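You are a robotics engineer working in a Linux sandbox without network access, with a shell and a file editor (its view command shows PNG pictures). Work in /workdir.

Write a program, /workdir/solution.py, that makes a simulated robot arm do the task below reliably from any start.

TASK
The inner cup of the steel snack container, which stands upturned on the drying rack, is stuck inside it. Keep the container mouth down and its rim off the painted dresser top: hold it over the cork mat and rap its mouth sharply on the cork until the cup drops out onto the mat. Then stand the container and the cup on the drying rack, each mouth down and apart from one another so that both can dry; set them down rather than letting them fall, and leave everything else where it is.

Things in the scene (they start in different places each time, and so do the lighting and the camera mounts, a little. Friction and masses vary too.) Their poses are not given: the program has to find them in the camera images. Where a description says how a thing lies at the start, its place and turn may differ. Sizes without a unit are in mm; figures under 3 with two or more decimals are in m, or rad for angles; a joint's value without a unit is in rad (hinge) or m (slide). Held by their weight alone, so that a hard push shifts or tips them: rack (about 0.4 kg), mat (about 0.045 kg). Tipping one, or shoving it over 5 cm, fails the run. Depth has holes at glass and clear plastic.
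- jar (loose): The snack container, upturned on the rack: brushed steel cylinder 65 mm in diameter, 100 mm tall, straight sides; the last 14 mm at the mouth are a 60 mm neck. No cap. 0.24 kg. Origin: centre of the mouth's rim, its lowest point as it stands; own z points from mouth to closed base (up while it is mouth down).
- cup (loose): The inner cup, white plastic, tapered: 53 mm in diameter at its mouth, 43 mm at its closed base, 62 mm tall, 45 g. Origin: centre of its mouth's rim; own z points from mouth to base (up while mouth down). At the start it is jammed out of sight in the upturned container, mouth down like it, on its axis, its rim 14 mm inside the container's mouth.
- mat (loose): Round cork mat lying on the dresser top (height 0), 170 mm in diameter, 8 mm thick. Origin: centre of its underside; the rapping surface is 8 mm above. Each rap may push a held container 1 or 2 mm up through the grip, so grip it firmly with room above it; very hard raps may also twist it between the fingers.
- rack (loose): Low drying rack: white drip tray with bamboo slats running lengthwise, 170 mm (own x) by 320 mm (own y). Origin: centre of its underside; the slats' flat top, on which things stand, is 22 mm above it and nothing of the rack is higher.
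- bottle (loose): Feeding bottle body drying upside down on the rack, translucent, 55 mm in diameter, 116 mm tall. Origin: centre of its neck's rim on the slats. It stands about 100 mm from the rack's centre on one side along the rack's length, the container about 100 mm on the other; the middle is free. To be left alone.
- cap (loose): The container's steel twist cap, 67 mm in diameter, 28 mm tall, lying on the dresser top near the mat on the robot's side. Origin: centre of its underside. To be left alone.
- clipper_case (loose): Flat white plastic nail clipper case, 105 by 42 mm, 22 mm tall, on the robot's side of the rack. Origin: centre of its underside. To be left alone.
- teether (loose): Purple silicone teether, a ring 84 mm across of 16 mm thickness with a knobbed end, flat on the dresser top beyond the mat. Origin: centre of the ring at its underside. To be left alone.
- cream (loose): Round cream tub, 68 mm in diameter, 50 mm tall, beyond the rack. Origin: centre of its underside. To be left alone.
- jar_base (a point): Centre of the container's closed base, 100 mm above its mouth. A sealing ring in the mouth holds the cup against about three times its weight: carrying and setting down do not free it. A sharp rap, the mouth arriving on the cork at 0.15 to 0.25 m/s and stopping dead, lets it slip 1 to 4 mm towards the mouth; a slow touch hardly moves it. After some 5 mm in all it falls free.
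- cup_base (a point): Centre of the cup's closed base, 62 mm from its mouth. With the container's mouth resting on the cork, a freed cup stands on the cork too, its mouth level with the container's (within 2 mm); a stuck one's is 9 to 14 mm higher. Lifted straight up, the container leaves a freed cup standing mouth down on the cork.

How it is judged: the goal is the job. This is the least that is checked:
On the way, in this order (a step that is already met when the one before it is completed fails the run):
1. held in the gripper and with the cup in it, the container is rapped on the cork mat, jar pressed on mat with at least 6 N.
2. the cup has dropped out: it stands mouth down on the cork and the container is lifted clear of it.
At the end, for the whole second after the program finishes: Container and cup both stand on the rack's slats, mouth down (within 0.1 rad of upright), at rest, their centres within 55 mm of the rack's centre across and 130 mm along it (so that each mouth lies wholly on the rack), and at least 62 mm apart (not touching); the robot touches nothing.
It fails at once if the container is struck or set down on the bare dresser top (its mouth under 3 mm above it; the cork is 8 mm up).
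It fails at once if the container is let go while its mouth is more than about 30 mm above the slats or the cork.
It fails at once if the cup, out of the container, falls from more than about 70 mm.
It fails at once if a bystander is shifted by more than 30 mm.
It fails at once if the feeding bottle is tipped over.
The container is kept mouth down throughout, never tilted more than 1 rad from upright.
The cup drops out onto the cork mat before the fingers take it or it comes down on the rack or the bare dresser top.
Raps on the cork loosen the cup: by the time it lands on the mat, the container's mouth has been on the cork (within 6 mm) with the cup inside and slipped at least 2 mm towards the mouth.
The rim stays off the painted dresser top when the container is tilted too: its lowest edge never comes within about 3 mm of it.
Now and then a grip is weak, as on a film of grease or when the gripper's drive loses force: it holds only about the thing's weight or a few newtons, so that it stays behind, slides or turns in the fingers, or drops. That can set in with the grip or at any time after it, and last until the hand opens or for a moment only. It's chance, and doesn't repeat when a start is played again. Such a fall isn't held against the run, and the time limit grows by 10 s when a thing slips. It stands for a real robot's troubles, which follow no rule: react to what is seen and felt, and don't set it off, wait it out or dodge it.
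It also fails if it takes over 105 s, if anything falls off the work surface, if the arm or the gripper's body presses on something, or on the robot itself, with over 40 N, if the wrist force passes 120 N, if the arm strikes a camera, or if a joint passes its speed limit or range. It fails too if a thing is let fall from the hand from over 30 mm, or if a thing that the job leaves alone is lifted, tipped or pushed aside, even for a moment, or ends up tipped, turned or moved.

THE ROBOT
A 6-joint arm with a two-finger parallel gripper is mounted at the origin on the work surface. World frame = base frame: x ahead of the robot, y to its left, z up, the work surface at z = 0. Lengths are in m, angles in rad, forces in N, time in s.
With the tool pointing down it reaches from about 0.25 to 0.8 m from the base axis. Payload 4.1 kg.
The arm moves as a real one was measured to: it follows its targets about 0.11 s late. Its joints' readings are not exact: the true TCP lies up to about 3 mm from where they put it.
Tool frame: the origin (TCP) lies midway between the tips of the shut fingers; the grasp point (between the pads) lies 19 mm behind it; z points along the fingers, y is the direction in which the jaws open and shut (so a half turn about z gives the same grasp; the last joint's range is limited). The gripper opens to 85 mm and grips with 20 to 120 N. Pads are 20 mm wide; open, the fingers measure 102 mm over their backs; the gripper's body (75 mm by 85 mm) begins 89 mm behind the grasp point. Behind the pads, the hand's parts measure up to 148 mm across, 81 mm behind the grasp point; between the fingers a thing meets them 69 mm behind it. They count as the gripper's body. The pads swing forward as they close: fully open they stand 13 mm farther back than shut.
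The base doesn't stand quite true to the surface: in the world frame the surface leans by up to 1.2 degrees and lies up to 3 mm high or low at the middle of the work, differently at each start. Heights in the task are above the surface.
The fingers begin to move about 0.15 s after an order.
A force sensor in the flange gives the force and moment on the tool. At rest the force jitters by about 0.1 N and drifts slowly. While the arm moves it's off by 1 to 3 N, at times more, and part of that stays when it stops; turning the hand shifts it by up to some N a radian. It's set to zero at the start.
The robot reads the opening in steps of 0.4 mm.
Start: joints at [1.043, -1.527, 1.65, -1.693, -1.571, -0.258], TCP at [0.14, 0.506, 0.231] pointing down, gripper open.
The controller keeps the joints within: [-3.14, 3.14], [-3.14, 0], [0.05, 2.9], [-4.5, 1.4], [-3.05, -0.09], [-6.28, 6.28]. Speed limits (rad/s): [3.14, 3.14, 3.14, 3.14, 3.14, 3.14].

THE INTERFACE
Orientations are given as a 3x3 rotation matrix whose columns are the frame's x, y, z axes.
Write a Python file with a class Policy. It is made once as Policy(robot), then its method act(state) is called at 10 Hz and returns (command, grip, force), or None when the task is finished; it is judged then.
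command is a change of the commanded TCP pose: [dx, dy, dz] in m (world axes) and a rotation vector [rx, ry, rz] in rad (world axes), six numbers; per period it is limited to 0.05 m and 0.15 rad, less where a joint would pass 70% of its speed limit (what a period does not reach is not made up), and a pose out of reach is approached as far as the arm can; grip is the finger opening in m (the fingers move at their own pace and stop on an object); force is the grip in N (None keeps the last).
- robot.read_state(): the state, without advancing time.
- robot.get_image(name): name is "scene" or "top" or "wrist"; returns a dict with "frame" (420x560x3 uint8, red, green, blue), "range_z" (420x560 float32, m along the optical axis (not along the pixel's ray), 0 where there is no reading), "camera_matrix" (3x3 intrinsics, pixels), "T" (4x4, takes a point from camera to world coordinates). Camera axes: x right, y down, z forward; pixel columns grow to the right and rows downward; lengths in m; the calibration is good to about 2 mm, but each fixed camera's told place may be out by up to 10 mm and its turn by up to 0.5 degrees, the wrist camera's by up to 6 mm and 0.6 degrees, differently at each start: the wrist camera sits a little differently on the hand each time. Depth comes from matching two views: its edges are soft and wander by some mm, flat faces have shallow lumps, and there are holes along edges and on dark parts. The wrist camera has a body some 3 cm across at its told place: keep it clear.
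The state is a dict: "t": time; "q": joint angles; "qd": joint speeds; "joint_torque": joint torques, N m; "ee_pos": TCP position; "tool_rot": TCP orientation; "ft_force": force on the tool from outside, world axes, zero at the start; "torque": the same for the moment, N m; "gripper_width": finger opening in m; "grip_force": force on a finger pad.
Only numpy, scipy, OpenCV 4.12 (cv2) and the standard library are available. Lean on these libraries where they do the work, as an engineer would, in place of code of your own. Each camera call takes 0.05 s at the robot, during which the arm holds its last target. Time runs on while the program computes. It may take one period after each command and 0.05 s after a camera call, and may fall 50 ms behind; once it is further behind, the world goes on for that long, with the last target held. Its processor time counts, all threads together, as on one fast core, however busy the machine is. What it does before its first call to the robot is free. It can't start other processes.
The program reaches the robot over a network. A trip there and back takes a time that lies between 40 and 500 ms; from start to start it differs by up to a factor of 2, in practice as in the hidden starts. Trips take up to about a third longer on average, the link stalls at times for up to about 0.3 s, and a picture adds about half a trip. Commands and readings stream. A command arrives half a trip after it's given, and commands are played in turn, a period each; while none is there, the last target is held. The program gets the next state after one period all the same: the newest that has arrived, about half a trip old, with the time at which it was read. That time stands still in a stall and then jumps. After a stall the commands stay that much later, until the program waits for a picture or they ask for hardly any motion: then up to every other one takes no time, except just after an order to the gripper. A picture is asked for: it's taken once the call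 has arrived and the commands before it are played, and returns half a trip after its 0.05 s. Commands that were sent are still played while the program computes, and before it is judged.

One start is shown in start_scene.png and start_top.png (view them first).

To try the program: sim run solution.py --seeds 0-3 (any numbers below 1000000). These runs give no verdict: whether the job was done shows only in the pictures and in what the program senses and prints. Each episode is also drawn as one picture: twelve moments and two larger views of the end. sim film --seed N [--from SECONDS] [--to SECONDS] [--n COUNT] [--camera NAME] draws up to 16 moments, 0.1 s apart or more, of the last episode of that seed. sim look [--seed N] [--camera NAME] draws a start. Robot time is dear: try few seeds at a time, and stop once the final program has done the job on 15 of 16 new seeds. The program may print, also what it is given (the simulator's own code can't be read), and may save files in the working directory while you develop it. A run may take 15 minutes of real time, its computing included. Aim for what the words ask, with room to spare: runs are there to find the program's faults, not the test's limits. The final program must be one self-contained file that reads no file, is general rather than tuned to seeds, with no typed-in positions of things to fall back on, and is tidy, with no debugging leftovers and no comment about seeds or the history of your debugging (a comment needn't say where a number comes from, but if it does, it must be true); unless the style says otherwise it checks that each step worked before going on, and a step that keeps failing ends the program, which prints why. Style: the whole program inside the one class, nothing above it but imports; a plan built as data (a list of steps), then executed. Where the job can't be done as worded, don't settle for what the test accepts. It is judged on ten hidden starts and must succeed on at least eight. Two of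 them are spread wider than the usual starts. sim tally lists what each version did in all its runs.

View /workdir/start_scene.png

View /workdir/start_top.png

```bash
cd /workdir; ls -la; sim --help; sim run --help; sim look --help; sim film --help; nproc; python3 -c "import numpy,scipy,cv2;print(numpy.__version__,scipy.__version__,cv2.__version__)"
```

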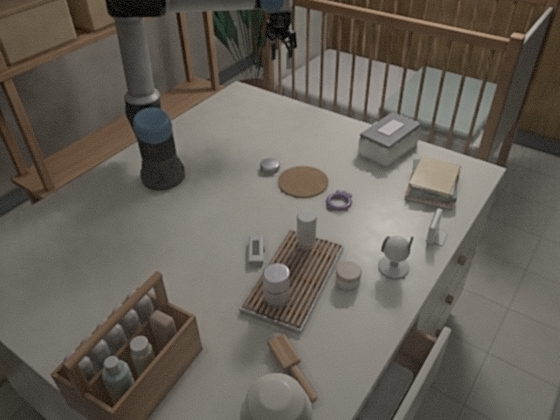

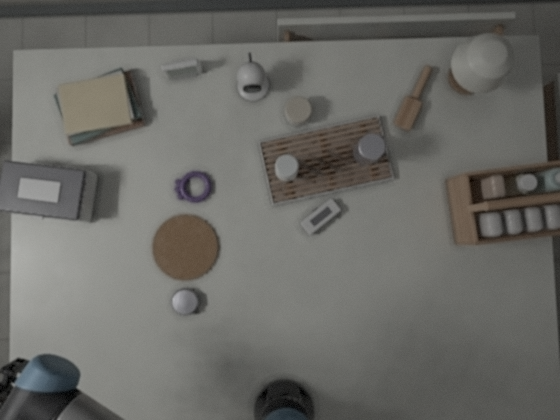

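```text
total 612
drwxr-xr-x  3 agent agent   4096 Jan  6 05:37 .
drwxr-xr-x 23 root  root    4096 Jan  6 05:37 ..
drwxr-xr-x  2 agent agent   4096 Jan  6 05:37 pics
-rw-r--r--  1 agent agent 338626 Jan  1  1970 start_scene.png
-rw-r--r--  1 agent agent 271909 Jan  1  1970 start_top.png
usage: sim [-h] {run,look,film,tally} ...

positional arguments:
  {run,look,film,tally}

options:
  -h, --help            show this help message and exit
usage: sim run [-h] [--seeds SEEDS] [--film] program

positional arguments:
  program

options:
  -h, --help     show this help message and exit
  --seeds SEEDS
  --film
usage: sim look [-h] [--seed SEED] [--camera CAMERA]

options:
  -h, --help       show this help message and exit
  --seed SEED
  --camera CAMERA
usage: sim film [-h] [--seed SEED] [--from START] [--to STOP] [--n N]
                [--camera CAMERA]

options:
  -h, --help       show this help message and exit
  --seed SEED
  --from START
  --to STOP
  --n N
  --camera CAMERA
4
2.3.5 1.16.1 4.12.0
```

```bash
cd /workdir; mkdir -p d; cat > probe.py <<'E'
import numpy as np, pickle, time
class Policy:
    def __init__(s, robot):
        s.r=robot; s.n=0
    def act(s, st):
        s.n+=1
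        if s.n==1:
            o={'st':st}
            for c in ('top','scene','wrist'):
                o[c]=s.r.get_image(c); print(c, s.r.read_state()['t'])
            import os
            pickle.dump(o,open('d/p%d.pkl'%len(os.listdir('d')),'wb'))
            print(st); print(o['top']['T'],o['top']['camera_matrix'],o['scene']['T'],o['wrist']['T'],o['wrist']['camera_matrix'])
            return [0]*6,0.085,None
        return None
E
sim run probe.py --seeds 0-5; ls pics d
```

```text
seed 0: ran (2.69 s)
  peaks (forces smoothed over 0.04 s; joint_speed as a share of its limit): {'wrist_N': 0.03, 'joint_speed': 0.0}
  printed:
    top 0.2667
    scene 0.65
    wrist 1.0417
    {'t': 0.0, 'q': array([ 1.042896, -1.527108,  1.649616, -1.6932  , -1.5708  , -0.25812 ]), 'qd': array([ 0.00037306, -0.00037137, -0.00084843, -0.00075916, -0.0006895 ,
           -0.00021615]), 'joint_torque': array([ 1.46645927e-04, -2.51746679e+01, -2.29360876e+01, -2.51143728e+00,
           -8.35761471e-03,  3.22600710e-03]), 'ee_pos': array([0.13992716, 0.50598936, 0.23115494]), 'tool_rot': array([[ 2.66519713e-01,  9.63829466e-01, -4.93783979e-05],
           [ 9.63829462e-01, -2.66519716e-01, -9.19747049e-05],
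           [-1.01808247e-04, -2.30792828e-05, -9.99999995e-01]]), 'ft_force': array([0., 0., 0.]), 'torque': array([-4.27878660e-05, -6.02038944e-04,  3.64179618e-04]), 'grip_force': 0.0, 'gripper_width': 0.085557}
    [[-0.01019981 -0.99764904  0.06776698  0.43998593]
     [-0.99990521  0.01080276  0.00853696 -0.00947956]
     [-0.00924896 -0.06767348 -0.99766465  1.23869833]
     [ 0.          0.          0.          1.        ]] [[485.79342579   0.         273.48231893]
     [  0.         485.79342579 205.82724891]
     [  0.           0.           1.        ]] [[ 0.82363828  0.37525405 -0.42521097  1.11841658]
     [ 0.56707565 -0.53606728  0.62534557 -0.88994876]
     [ 0.00672177 -0.75618534 -0.65432297  1.04982186]
     [ 0.          0.          0.          1.        ]] [[ 0.96405034 -0.25545965 -0.07312528  0.15038413]
     [-0.26571712 -0.92802086 -0.26109711  0.58676493]
     [-0.00116201  0.27114139 -0.96253883  0.41995474]
     [ 0.          0.          0.          1.        ]] [[421.98271272   0.         277.13120276]
     [  0.         421.98271272 205.48667196]
     [  0.           0.           1.        ]]
seed 1: ran (2.65 s)
  peaks (forces smoothed over 0.04 s; joint_speed as a share of its limit): {'wrist_N': 0.02, 'joint_speed': 0.0}
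  printed:
    top 0.2667
    scene 0.625
    wrist 1.0167
    {'t': 0.0, 'q': array([ 1.042896, -1.527096,  1.649604, -1.693212, -1.5708  , -0.258096]), 'qd': array([-0.00033674,  0.00025629, -0.00123425,  0.00017618,  0.0011317 ,
            0.00072894]), 'joint_torque': array([-4.96763579e-01, -2.44184254e+01, -2.30066631e+01, -2.54115752e+00,
           -1.26042951e-02,  7.40773137e-03]), 'ee_pos': array([0.13993159, 0.50599696, 0.23115592]), 'tool_rot': array([[ 2.66542845e-01,  9.63823070e-01, -4.33337506e-05],
           [ 9.63823066e-01, -2.66542848e-01, -8.16083055e-05],
           [-9.02062688e-05, -2.00139584e-05, -9.99999996e-01]]), 'ft_force': array([0., 0., 0.]), 'torque': array([0.00697797, 0.00465171, 0.00262938]), 'grip_force': 0.0, 'gripper_width': 0.085557}
    [[-0.02007407 -0.99788458  0.06183367  0.43789031]
     [-0.99979254  0.02024907  0.00220478  0.01776854]
     [-0.00345219 -0.06177658 -0.99808403  1.25524691]
     [ 0.          0.          0.          1.        ]] [[485.79342579   0.         273.48231893]
     [  0.         485.79342579 205.82724891]
     [  0.           0.           1.        ]] [[ 0.82695001  0.35319247 -0.43750286  1.13929296]
     [ 0.56224574 -0.52741713  0.63695439 -0.89734517]
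     [-0.00577901 -0.77271356 -0.63472857  1.00567173]
     [ 0.          0.          0.          1.        ]] [[ 0.9640504  -0.25545942 -0.07312532  0.15038549]
     [-0.26571691 -0.9280209  -0.26109718  0.58676419]
     [-0.00116209  0.27114148 -0.9625388   0.41994722]
     [ 0.          0.          0.          1.        ]] [[421.98271272   0.         277.13120276]
     [  0.         421.98271272 205.48667196]
     [  0.           0.           1.        ]]
seed 2: ran (2.28 s)
  peaks (forces smoothed over 0.04 s; joint_speed as a share of its limit): {'wrist_N': 0.02, 'joint_speed': 0.0}
  printed:
    top 0.1833
    scene 0.45
    wrist 0.725
    {'t': 0.0, 'q': array([ 1.042908, -1.527096,  1.649604, -1.6932  , -1.570812, -0.258084]), 'qd': array([-0.00028537, -0.00043098,  0.00041214,  0.00054396,  0.00026867,
           -0.00064722]), 'joint_torque': array([ 1.20883147e-01, -2.53694332e+01, -2.29169777e+01, -2.50404756e+00,
           -4.12577598e-03, -5.74507753e-03]), 'ee_pos': array([0.13992685, 0.50599357, 0.23115472]), 'tool_rot': array([[ 2.66542845e-01,  9.63823070e-01, -3.90108222e-05],
           [ 9.63823065e-01, -2.66542847e-01, -9.80198204e-05],
           [-1.04871820e-04, -1.14730485e-05, -9.99999994e-01]]), 'ft_force': array([0., 0., 0.]), 'torque': array([-0.00010712,  0.00101375,  0.00076446]), 'grip_force': 0.0, 'gripper_width': 0.085557}
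    [[ 0.01388801 -0.99677651  0.07901711  0.42759598]
     [-0.99984363 -0.01470893 -0.00981661  0.01390348]
     [ 0.01094722 -0.07886842 -0.99682492  1.26310054]
     [ 0.          0.          0.          1.        ]] [[485.79342579   0.         273.48231893]
     [  0.         485.79342579 205.82724891]
     [  0.           0.           1.        ]] [[ 0.8244433   0.36697324 -0.4308409   1.13242451]
     [ 0.56590795 -0.54321478  0.62021439 -0.88317236]
     [-0.00643706 -0.75514789 -0.65552286  1.02841372]
     [ 0.          0.          0.          1.        ]] [[ 0.96405041 -0.25545936 -0.07312534  0.15039441]
     [-0.26571686 -0.92802094 -0.26109707  0.58677124]
     [-0.00116216  0.27114137 -0.96253883  0.41994077]
     [ 0.          0.          0.          1.        ]] [[421.98271272   0.         277.13120276]
     [  0.         421.98271272 205.48667196]
     [  0.           0.           1.        ]]
seed 3: ran (2.54 s)
  peaks (forces smoothed over 0.04 s; joint_speed as a share of its limit): {'wrist_N': 0.02, 'joint_speed': 0.0}
  printed:
    top 0.25
    scene 0.6083
    wrist 0.9417
    {'t': 0.0, 'q': array([ 1.042908, -1.527096,  1.649604, -1.6932  , -1.570788, -0.258096]), 'qd': array([-0.00058584,  0.00060173, -0.00128208,  0.00145399, -0.00078382,
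           -0.00060761]), 'joint_torque': array([ 5.85899984e-01, -2.54284541e+01, -2.29116221e+01, -2.49281849e+00,
            3.04114527e-02, -1.13157958e-03]), 'ee_pos': array([0.13992046, 0.5059973 , 0.23115472]), 'tool_rot': array([[ 2.66531279e-01,  9.63826267e-01, -5.97437662e-05],
           [ 9.63826264e-01, -2.66531283e-01, -8.59307745e-05],
           [-9.87459203e-05, -3.46793718e-05, -9.99999995e-01]]), 'ft_force': array([0., 0., 0.]), 'torque': array([-0.00549337,  0.00086041,  0.00418774]), 'grip_force': 0.0, 'gripper_width': 0.085557}
    [[ 0.02374846 -0.99771113  0.06331276  0.41955449]
     [-0.99964493 -0.02293356  0.01356693  0.00762075]
     [-0.01208389 -0.06361247 -0.99790151  1.26002601]
     [ 0.          0.          0.          1.        ]] [[485.79342579   0.         273.48231893]
     [  0.         485.79342579 205.82724891]
     [  0.           0.           1.        ]] [[ 0.81946942  0.39282275 -0.417325    1.11588724]
     [ 0.57292542 -0.54236313  0.6144906  -0.88936828]
     [ 0.01504419 -0.74265236 -0.66950813  1.04545562]
     [ 0.          0.          0.          1.        ]] [[ 0.96405044 -0.25545928 -0.07312528  0.1503874 ]
     [-0.26571677 -0.92802092 -0.26109723  0.58676681]
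     [-0.00116208  0.27114151 -0.96253879  0.41994973]
     [ 0.          0.          0.          1.        ]] [[421.98271272   0.         277.13120276]
     [  0.         421.98271272 205.48667196]
     [  0.           0.           1.        ]]
seed 4: ran (2.47 s)
  peaks (forces smoothed over 0.04 s; joint_speed as a share of its limit): {'wrist_N': 0.02, 'joint_speed': 0.0}
  printed:
    top 0.225
    scene 0.5417
    wrist 0.9
    {'t': 0.0, 'q': array([ 1.042908, -1.527096,  1.649604, -1.693188, -1.5708  , -0.258096]), 'qd': array([-9.83223319e-05,  2.00378336e-04, -6.91481856e-04,  8.01017181e-06,
           -1.31645327e-03,  5.11746137e-04]), 'joint_torque': array([-3.60911292e-01, -2.44470538e+01, -2.30130649e+01, -2.53901172e+00,
           -1.88099301e-02, -4.37126835e-03]), 'ee_pos': array([0.13992179, 0.50599224, 0.23115352]), 'tool_rot': array([[ 2.66531278e-01,  9.63826268e-01, -5.54218172e-05],
           [ 9.63826263e-01, -2.66531283e-01, -1.02341769e-04],
           [-1.13411334e-04, -2.61397203e-05, -9.99999993e-01]]), 'ft_force': array([0., 0., 0.]), 'torque': array([ 0.00097448, -0.0018226 ,  0.00852889]), 'grip_force': 0.0, 'gripper_width': 0.085557}
    [[ 0.00923197 -0.99750295  0.07001886  0.43376472]
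     [-0.99988288 -0.0083539   0.01282297  0.00714804]
     [-0.01220602 -0.07012904 -0.99746325  1.25966274]
     [ 0.          0.          0.          1.        ]] [[485.79342579   0.         273.48231893]
     [  0.         485.79342579 205.82724891]
     [  0.           0.           1.        ]] [[ 0.81417034  0.36074832 -0.45495857  1.14600197]
     [ 0.58015806 -0.53689873  0.6125001  -0.85581024]
     [-0.0233083  -0.7626273  -0.64641807  1.04239353]
     [ 0.          0.          0.          1.        ]] [[ 0.96405039 -0.25545949 -0.0731252   0.15038299]
     [-0.26571695 -0.92802093 -0.26109703  0.58676157]
     [-0.001162    0.2711413  -0.96253885  0.4199467 ]
     [ 0.          0.          0.          1.        ]] [[421.98271272   0.         277.13120276]
     [  0.         421.98271272 205.48667196]
     [  0.           0.           1.        ]]
seed 5: ran (2.73 s)
  peaks (forces smoothed over 0.04 s; joint_speed as a share of its limit): {'wrist_N': 0.03, 'joint_speed': 0.0}
  printed:
    top 0.45
    scene 0.7833
    wrist 1.1167
    {'t': 0.0, 'q': array([ 1.042908, -1.527108,  1.649604, -1.693212, -1.570788, -0.258108]), 'qd': array([ 7.01019986e-05,  1.05400618e-03, -3.28273214e-04, -7.13834588e-04,
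            2.98891069e-04, -5.00861538e-05]), 'joint_torque': array([ 1.10686164e-02, -2.54279914e+01, -2.29209630e+01, -2.49528039e+00,
           -2.16568165e-02,  3.73721450e-03]), 'ee_pos': array([0.13992191, 0.50599979, 0.23116201]), 'tool_rot': array([[ 2.66519714e-01,  9.63829466e-01, -4.76547203e-05],
           [ 9.63829464e-01, -2.66519717e-01, -6.51978306e-05],
           [-7.55405128e-05, -2.85545164e-05, -9.99999997e-01]]), 'ft_force': array([0., 0., 0.]), 'torque': array([-0.00820813, -0.00288689, -0.00070027]), 'grip_force': 0.0, 'gripper_width': 0.085557}
    [[-1.88852586e-02 -9.97795646e-01  6.36175812e-02  4.29593683e-01]
     [-9.99821537e-01  1.88157194e-02 -1.69207033e-03  5.54872272e-03]
     [ 4.91329848e-04 -6.36381830e-02 -9.97972916e-01  1.24376604e+00]
     [ 0.00000000e+00  0.00000000e+00  0.00000000e+00  1.00000000e+00]] [[485.79342579   0.         273.48231893]
     [  0.         485.79342579 205.82724891]
     [  0.           0.           1.        ]] [[ 0.82077972  0.38254552 -0.42424     1.12666253]
     [ 0.5708164  -0.52048185  0.63503329 -0.90563884]
     [ 0.02211993 -0.7633856  -0.6455642   1.02481598]
     [ 0.          0.          0.          1.        ]] [[ 0.96405044 -0.25545926 -0.07312531  0.15039378]
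     [-0.26571676 -0.92802095 -0.26109714  0.58677198]
     [-0.00116214  0.27114144 -0.96253882  0.41994547]
     [ 0.          0.          0.          1.        ]] [[421.98271272   0.         277.13120276]
     [  0.         421.98271272 205.48667196]
     [  0.           0.           1.        ]]
seed 0 drawn, picture: /workdir/pics/film_6_0.png
seed 1 drawn, picture: /workdir/pics/film_6_1.png
seed 2 drawn, picture: /workdir/pics/film_6_2.png
seed 3 drawn, picture: /workdir/pics/film_6_3.png
seed 4 drawn, picture: /workdir/pics/film_6_4.png
seed 5 drawn, picture: /workdir/pics/film_6_5.png
6 run
d:
p0.pkl
p1.pkl
p2.pkl
p3.pkl
p4.pkl
p5.pkl

pics:
film_6_0.png
film_6_1.png
film_6_2.png
film_6_3.png
film_6_4.png
film_6_5.png
```

```bash
cd /workdir; cat > v.py <<'E'
import pickle,numpy as np,cv2
def cloud(im):
    K,T,z=im['camera_matrix'],im['T'],im['range_z']
    v,u=np.mgrid[:z.shape[0],:z.shape[1]]
    P=np.stack([(u-K[0,2])/K[0,0]*z,(v-K[1,2])/K[1,1]*z,z],-1)
    return P@T[:3,:3].T+T[:3,3]
def hv(im,lo=-.02,hi=.14):
    P=cloud(im); h=cv2.applyColorMap(np.clip((P[...,2]-lo)/(hi-lo)*255,0,255).astype('u1'),cv2.COLORMAP_TURBO); h[im['range_z']==0]=0
    return h
if __name__=='__main__':
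  rows=[]
  for i in range(6):
    o=pickle.load(open(f'd/p{i}.pkl','rb'))
    rows.append(np.hstack([o['top']['frame'][...,::-1],hv(o['top']),hv(o['scene'])]))
  cv2.imwrite('a.png',np.vstack(rows[:3]));cv2.imwrite('b.png',np.vstack(rows[3:]))
E
python3 v.py
```

View /workdir/a.png

View /workdir/b.png

View /workdir/pics/film_6_1.png

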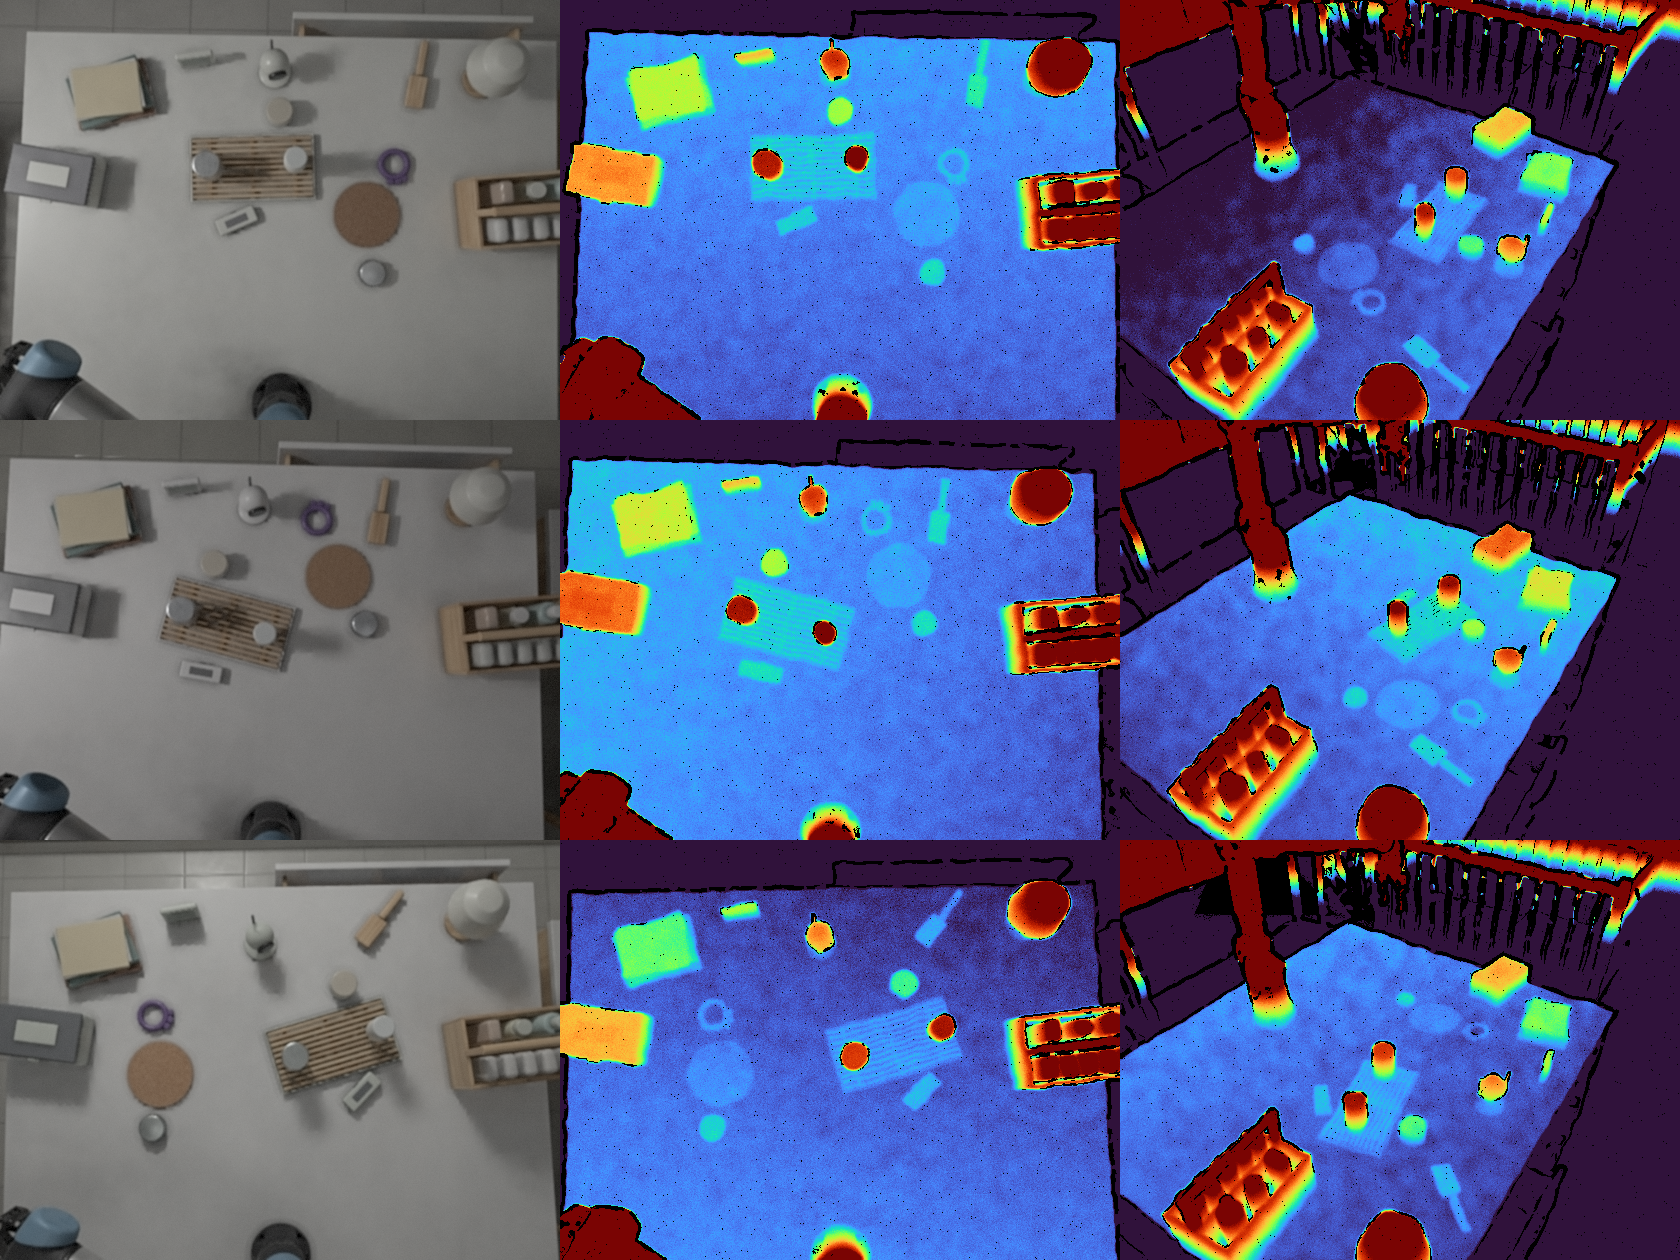

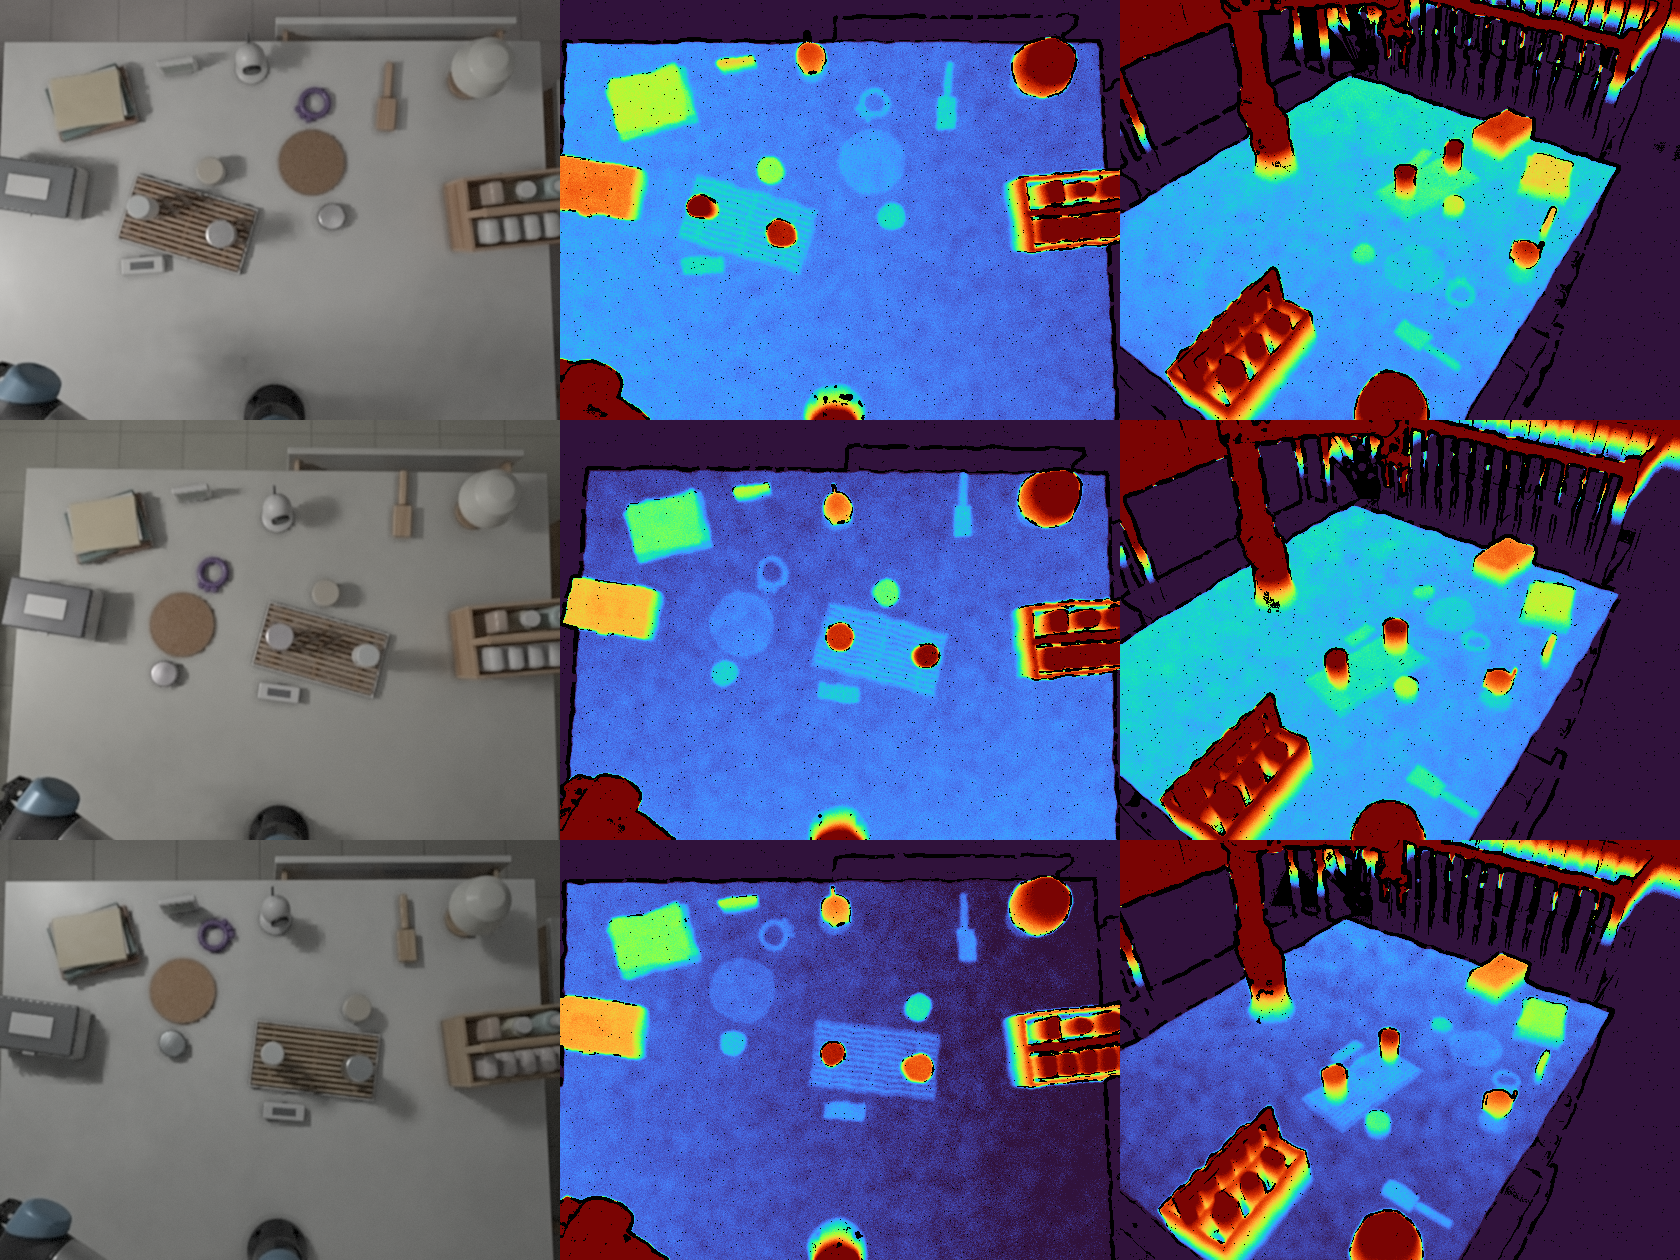

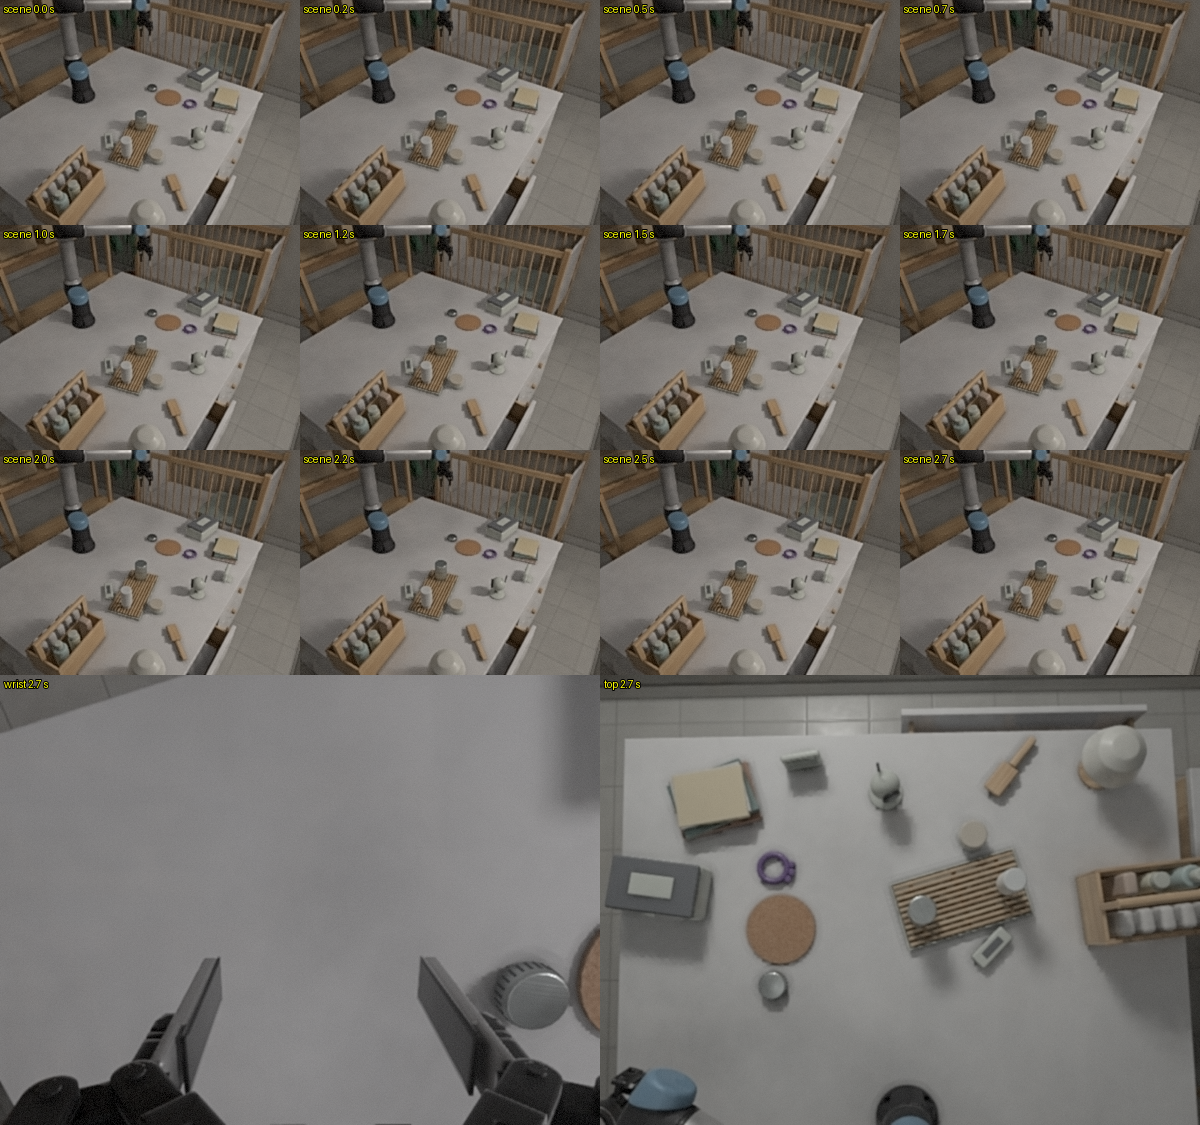

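```bash
cd /workdir; cat > t1.py <<'E'
import pickle,numpy as np,cv2
from v import cloud
from scipy import ndimage as ni
for i in range(6):
    o=pickle.load(open(f'd/p{i}.pkl','rb')); im=o['top']; P=cloud(im); ok=im['range_z']>0
    r=np.hypot(P[...,0],P[...,1])
    m=ok&(r>.2)&(r<.85)&(P[...,0]>.1)&(abs(P[...,2])<.05)
    Q=P[m][::5]; A=np.c_[Q[:,:2],np.ones(len(Q))]; k=np.ones(len(Q),bool)
    for tol in(.015,.008,.005,.004,.004):
        c=np.linalg.lstsq(A[k],Q[k,2],rcond=None)[0]; k=abs(A@c-Q[:,2])<tol
    h=P[...,2]-P[...,:2]@c[:2]-c[2]
    print(i,c,(A@c-Q[:,2])[k].std())
    L,n=ni.label(ok&(h>.1)&(r>.2))
    for j in range(1,n+1):
        s=L==j
        if s.sum()<100: continue
        (x,y),wh,a=cv2.minAreaRect(P[s][:,:2].astype('f4'))
        print('   ',s.sum(),np.round([x,y,*wh,np.median(h[s]),h[s].max()],3))
    hsv=cv2.cvtColor(cv2.blur(im['frame'],(3,3)),cv2.COLOR_RGB2HSV)
    L,n=ni.label((hsv[...,1]>60)&(hsv[...,0]<25)&(h<.015)&(h>0))
    for j in range(1,n+1):
        s=L==j
        if s.sum()>500: print('  mat',s.sum(),P[s].mean(0).round(3),np.median(h[s]).round(4),np.percentile(hsv[s],[5,50,95],axis=0).tolist())
    print('  table',np.percentile(hsv[m&(abs(h)<.003)],[5,50,95],axis=0).tolist())
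    w=o['wrist']; z=w['range_z']; print('  wrist min',z[z>0].min())
o=pickle.load(open(f'd/p0.pkl','rb'));w=o['wrist']
from v import hv
cv2.imwrite('a.png',np.hstack([w['frame'][...,::-1],hv(w,-.02,.35),hv(w,-.02,.02)]))
E
python3 t1.py
```

View /workdir/a.png

```text
0 [ 0.0187617  -0.00011802 -0.00350687] 0.002007313923984256
    2636 [ 0.839 -0.505  0.132  0.14   0.153  0.176]
    305 [0.845 0.028 0.051 0.044 0.107 0.116]
    400 [ 0.609 -0.028  0.049  0.055  0.135  0.144]
    590 [0.59  0.186 0.068 0.06  0.121 0.13 ]
    3456 [ 0.497 -0.549  0.173  0.215  0.147  0.235]
    1218 [ 0.54  -0.565  0.049  0.163  0.144  0.168]
    7072 [0.126 0.423 0.207 0.433 0.579 0.595]
  mat 3165 [ 0.483 -0.214  0.013] 0.0078 [[12.0, 71.0, 90.0], [13.0, 88.0, 94.0], [14.0, 91.0, 98.0]]
  table [[20.0, 5.0, 101.0], [30.0, 7.0, 135.0], [30.0, 12.0, 162.0]]
  wrist min 0.08320809
1 [0.00795897 0.01513391 0.00363964] 0.0020236008452631914
    2531 [ 0.847 -0.503  0.143  0.134  0.152  0.175]
    275 [0.832 0.055 0.048 0.049 0.105 0.114]
    5390 [ 0.508 -0.564  0.171  0.259  0.15   0.233]
    575 [0.555 0.222 0.068 0.057 0.12  0.128]
    365 [0.503 0.024 0.052 0.047 0.136 0.145]
    4716 [0.172 0.409 0.189 0.293 0.569 0.583]
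  mat 3051 [ 0.659 -0.165  0.014] 0.0071 [[13.0, 72.0, 90.0], [13.0, 90.0, 94.0], [14.0, 92.0, 96.0]]
  table [[10.0, 4.0, 94.0], [15.0, 5.0, 121.0], [20.0, 10.0, 146.0]]
  wrist min 0.089220986
2 [-0.01902023  0.00677437  0.00603559] 0.002002988072200969
    2577 [ 0.841 -0.488  0.129  0.148  0.154  0.175]
    307 [0.783 0.051 0.047 0.049 0.106 0.116]
    5317 [ 0.496 -0.549  0.172  0.256  0.151  0.234]
    460 [ 0.548 -0.237  0.055  0.056  0.136  0.144]
    544 [ 0.484 -0.029  0.06   0.062  0.121  0.129]
    3833 [0.16  0.44  0.124 0.331 0.561 0.578]
  mat 719 [ 0.56  -0.16   0.006] 0.0116 [[16.0, 62.0, 86.0], [17.0, 75.0, 100.0], [18.0, 87.0, 125.0]]
  mat 3205 [0.449 0.314 0.008] 0.0082 [[13.0, 71.0, 115.0], [14.0, 89.0, 121.0], [14.0, 91.0, 125.0]]
  table [[17.0, 4.0, 91.0], [30.0, 5.0, 134.0], [30.0, 11.0, 154.0]]
  wrist min 0.08581641
3 [-0.00227806  0.01296844  0.00652611] 0.001990222278442829
    2641 [ 0.843 -0.505  0.13   0.144  0.153  0.175]
    364 [0.881 0.054 0.055 0.05  0.107 0.114]
    3827 [ 0.503 -0.556  0.173  0.243  0.151  0.234]
    1449 [ 0.549 -0.576  0.057  0.192  0.146  0.18 ]
    453 [0.52  0.311 0.06  0.048 0.136 0.143]
    559 [0.456 0.122 0.061 0.058 0.121 0.128]
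    120 [0.202 0.533 0.019 0.168 0.338 0.399]
    3235 [0.172 0.385 0.138 0.218 0.563 0.576]
  mat 3154 [ 0.634 -0.097  0.012] 0.0084 [[13.0, 69.0, 98.0], [14.0, 84.0, 103.0], [14.0, 88.0, 106.0]]
  table [[15.0, 5.0, 104.0], [23.0, 7.0, 141.0], [30.0, 10.0, 178.0]]
  wrist min 0.0871922
4 [-0.01483153 -0.00315467  0.0069826 ] 0.002023753304272032
    2533 [ 0.835 -0.496  0.132  0.14   0.153  0.176]
    342 [0.812 0.016 0.052 0.05  0.107 0.117]
    4414 [ 0.492 -0.549  0.172  0.232  0.15   0.234]
    504 [ 0.526 -0.502  0.056  0.06   0.15   0.171]
    526 [0.49  0.007 0.06  0.06  0.121 0.129]
    424 [ 0.446 -0.196  0.052  0.055  0.135  0.142]
    4582 [0.17  0.441 0.12  0.37  0.563 0.577]
  mat 3066 [0.524 0.26  0.006] 0.0078 [[13.0, 69.0, 107.0], [14.0, 84.0, 114.0], [14.0, 89.0, 120.0]]
  table [[20.0, 9.0, 98.0], [25.0, 11.0, 132.0], [26.0, 16.0, 158.0]]
  wrist min 0.07907067
5 [-0.00087971  0.01759637 -0.0092914 ] 0.002013877768134188
    2544 [ 0.84  -0.504  0.131  0.14   0.153  0.176]
    351 [ 0.841 -0.006  0.054  0.05   0.107  0.118]
    3737 [ 0.495 -0.563  0.175  0.25   0.151  0.238]
    1043 [ 0.541 -0.615  0.053  0.153  0.15   0.195]
    463 [ 0.533 -0.505  0.05   0.049  0.154  0.169]
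    402 [0.486 0.006 0.048 0.055 0.137 0.144]
    593 [ 0.447 -0.197  0.063  0.065  0.121  0.129]
    305 [0.181 0.539 0.037 0.155 0.349 0.382]
    3867 [0.219 0.328 0.166 0.074 0.569 0.581]
  mat 3120 [0.656 0.235 0.001] 0.007 [[14.0, 69.0, 107.0], [15.0, 84.0, 113.0], [15.0, 87.0, 116.0]]
  table [[23.0, 4.0, 78.0], [30.0, 5.0, 120.0], [45.0, 9.0, 135.0]]
  wrist min 0.07426318
```

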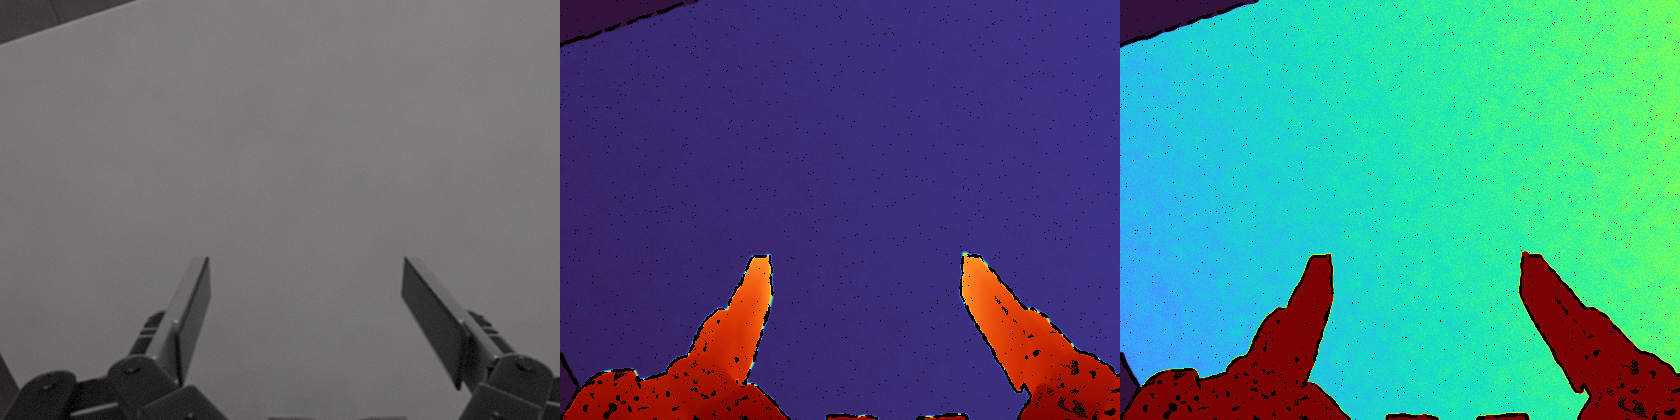

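```bash
cd /workdir; cat > core.py <<'E'
import cv2
import numpy as np
from scipy import ndimage, optimize
from scipy.spatial.transform import Rotation


class Policy:
    PERIOD = 0.1
    OPEN = 0.085
    SLATS = 0.022
    def __init__(self, robot):
        self.robot = robot
        self.state = robot.read_state()
        self.target_pos = np.array(self.state["ee_pos"])
        self.target_rot = np.array(self.state["tool_rot"])
        self.grip, self.force = self.OPEN, 40.0
        self.table = np.eye(4)
        self.camera_fix = np.eye(4)
        self.commands = self.execute()

    def act(self, state):
        self.state = state
        return next(self.commands, None)

    @staticmethod
    def apply(T, p):
        return p @ T[:3, :3].T + T[:3, 3]
    @staticmethod
    def pose(R, p):
        T = np.eye(4); T[:3, :3], T[:3, 3] = R, p
        return T
    @staticmethod
    def fit_plane(p, tolerances):
        A = np.c_[p[:, :2], np.ones(len(p))]
        c = np.array([0, 0, np.median(p[:, 2])])
        for tol in tolerances:
            keep = abs(A @ c - p[:, 2]) < tol
            c = np.linalg.lstsq(A[keep], p[keep, 2], rcond=None)[0]
        n = np.array([-c[0], -c[1], 1]); return n/np.linalg.norm(n), c
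    def level(self, n, c):
        R = Rotation.from_rotvec(np.cross([0,0,1], n)).as_matrix()
        return self.pose(R, [0,0,c[2]])
    def cam(self, im):
        K, z = im["camera_matrix"], im["range_z"]
        v, u = np.mgrid[:z.shape[0], :z.shape[1]].astype('f4')
        p = np.dstack([(u-K[0,2])/K[0,0]*z, (v-K[1,2])/K[1,1]*z, z]); p[z<=0]=np.nan
        return p
    def tops(self, p, lo, hi, skin, minpx=60):
        mask = ndimage.binary_opening((p[...,2]>lo)&(p[...,2]<hi), iterations=1)
        L, n = ndimage.label(mask); out=[]
        for i, box in enumerate(ndimage.find_objects(L),1):
            q = p[box][L[box]==i]
            if len(q)<minpx: continue
            z = np.percentile(q[:,2],70); q=q[abs(q[:,2]-z)<skin]
            m = cv2.moments(cv2.convexHull((q[:,:2]*1000).astype('f4')))
            if m['m00']>0: out.append((np.array([m['m10']/m['m00']/1000,m['m01']/m['m00']/1000,np.median(q[:,2])]), 2*np.sqrt(m['m00']/np.pi)/1000))
        return out
    def send(self, pos, rot):
        c = np.r_[pos-self.target_pos, Rotation.from_matrix(rot@self.target_rot.T).as_rotvec()]
        self.target_pos, self.target_rot = pos, rot
        return c, self.grip, self.force
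    def hold(self, s):
        for _ in range(round(s/self.PERIOD)): yield self.send(self.target_pos, self.target_rot)
    def move(self, p, yaw, speed=.3):
        c,s=np.cos(yaw),np.sin(yaw)
        R=self.table[:3,:3]@np.array([[c,s,0],[s,-c,0],[0,0,-1]]); p=self.apply(self.table,np.array(p))
        p0,R0=self.target_pos,self.target_rot; w=Rotation.from_matrix(R@R0.T).as_rotvec(); d=np.linalg.norm(p-p0)
        n=int(np.ceil(max(1.5*d/speed,1.5*np.linalg.norm(w)/1.3,np.sqrt(6*d/1.2),.1)/.1))
        for i in range(1,n+1):
            f=i/n; f=f*f*(3-2*f)
            yield self.send(p0+f*(p-p0),Rotation.from_rotvec(f*w).as_matrix()@R0)
    def wrist(self):
        im=self.robot.get_image('wrist'); tool=np.linalg.inv(self.table)@im['T']@np.linalg.inv(self.mount)
        return self.apply(tool@self.camera_fix@self.mount,self.cam(im)), tool, im['frame']
    def execute(self):
        im=self.robot.get_image('wrist'); self.mount=np.linalg.inv(self.pose(self.target_rot,self.target_pos))@im['T']
        im=self.robot.get_image('top'); p=self.apply(im['T'],self.cam(im))
        r=np.hypot(p[...,0],p[...,1]); m=(r>.2)&(r<.85)&(p[...,0]>.1)&(abs(p[...,2])<.05)
        self.table=self.level(*self.fit_plane(p[m][::7],(.02,.01,.006,.004,.004)))
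        p=self.apply(np.linalg.inv(self.table),p)
        jar=[c for c,d in self.tops(p,.1,.16,.008) if abs(c[2]-.122)<.006 and .055<d<.075 and abs(c[1])<.4][0]
        hsv=cv2.cvtColor(cv2.blur(im['frame'],(3,3)),cv2.COLOR_RGB2HSV)
        L,n=ndimage.label((hsv[...,1]>60)&(hsv[...,0]<25)&(p[...,2]<.015)&(p[...,2]>0))
        mat=p[L==1+np.argmax(np.bincount(L.ravel())[1:])].mean(0); print(jar,mat)
        Y=np.pi/2
        yield from self.move([*mat[:2],.2],Y); yield from self.hold(.3); self.wrist()
        V=[]
        for y in (0,Y):
            yield from self.move([*jar[:2],.2],y); yield from self.hold(.3); p,tool,_=self.wrist()
            c,d=min(self.tops(p,.1,.16,.004),key=lambda a:np.linalg.norm(a[0]-jar)); q=p[abs(p[...,2])<.02][::9]
            n,pl=self.fit_plane(q,(.01,.005,.002,.002)); print(c,d,n,pl); V.append((c,tool[:3,:3]))
        e=np.linalg.solve((V[0][1]-V[1][1])[:2,:2],(V[1][0]-V[0][0])[:2]); print('e',e)
        self.camera_fix[:2,3]=e; jar=V[1][0]+V[1][1][:,:2]@e
        zg=jar[2]-.05
        yield from self.move([*jar[:2],jar[2]+.01],Y); yield from self.move([*jar[:2],zg],Y,.15); yield from self.hold(.2); self.wrist()
        self.grip,self.force=0,80
        yield from self.hold(1.2); self.wrist()
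        yield from self.move([*jar[:2],.22],Y);yield from self.hold(.3); self.wrist()
        yield from self.move([*mat[:2],.22],Y);
        yield from self.move([*mat[:2],.1],Y);yield from self.hold(.4); p,tool,_=self.wrist()
        r=np.hypot(p[...,0]-mat[0],p[...,1]-mat[1]); cork=np.median(p[...,2][(r<.06)&(p[...,2]<.02)]); print('cork',cork)
        z0=cork+.05; self.z0=z0; print('z0 world',self.apply(self.table,np.r_[mat[:2],z0]))
        at=lambda h:self.send(self.apply(self.table,np.r_[mat[:2],z0+h]),self.target_rot)
        yield from self.move([*mat[:2],z0+.004],Y);yield from self.hold(.8)
        f0=self.state['ft_force'][2]; h=.004
        while self.state['ft_force'][2]-f0<10 and h>-.006:
            h-=.0004; yield at(h)
        yield from self.hold(.6)
        for over in (.002,.004,.006,.008,.008):
            yield from self.move([*mat[:2],z0+.05-over],Y);yield from self.hold(.4); self.wrist(); self.robot.get_image('scene')
            for h in (.04,.02,0,.02,.04): yield at(h-over)
        yield from self.move([*mat[:2],z0+.09],Y);yield from self.hold(.4); self.wrist()
E
cat > rec.py <<'E'


_Base = Policy
class _Rec:
    def __init__(s, r, log): s.r=r; s.log=log
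    def read_state(s): return s.r.read_state()
    def get_image(s, n):
        im=s.r.get_image(n); s.log(('im',n,im,s.r.read_state())); return im
class Policy(_Base):
    def __init__(s, robot):
        import os, pickle, time
        name='d/r%d_%d.pkl'%(time.time()%1e6,os.getpid()); f=open(name,'wb'); print(name)
        def log(o): pickle.dump(o,f); f.flush()
        s._log=log
        _Base.__init__(s,_Rec(robot,log))
    def act(s, st):
        o=_Base.act(s,st); s._log(('st',st,o,s.target_pos.copy())); return o
E
cat > ld.py <<'E'
import pickle
def load(n):
    f=open(n,'rb'); o=[]
    try:
        while 1: o.append(pickle.load(f))
    except Exception: return o
E
cat core.py rec.py > dev.py; sim run dev.py --seeds 0
```

```text
seed 0: ran (34.69 s)
  peaks (forces smoothed over 0.04 s; joint_speed as a share of its limit): {'wrist_N': 44.39, 'joint_speed': 0.47}
  printed:
    d/r214002_5916.pkl
    [0.45430987 0.12291242 0.12182535] [ 0.63417591 -0.09670804  0.00787062]
    [0.44252036 0.11960799 0.11983612] 0.06375115963971457 [ 0.00313794 -0.00577855  0.99997838] [-0.00313801  0.00577867 -0.00133363]
    [0.4482554  0.1174978  0.11988435] 0.06316271828107985 [0.00951316 0.00712173 0.99992939] [-0.00951383 -0.00712223  0.00313941]
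    e [ 0.00392317 -0.00181259]
    cork 0.006210966931093992
    z0 world [ 0.63430895 -0.09740744  0.05993413]
seed 0 drawn, picture: /workdir/pics/film_7_0.png
1 run
```

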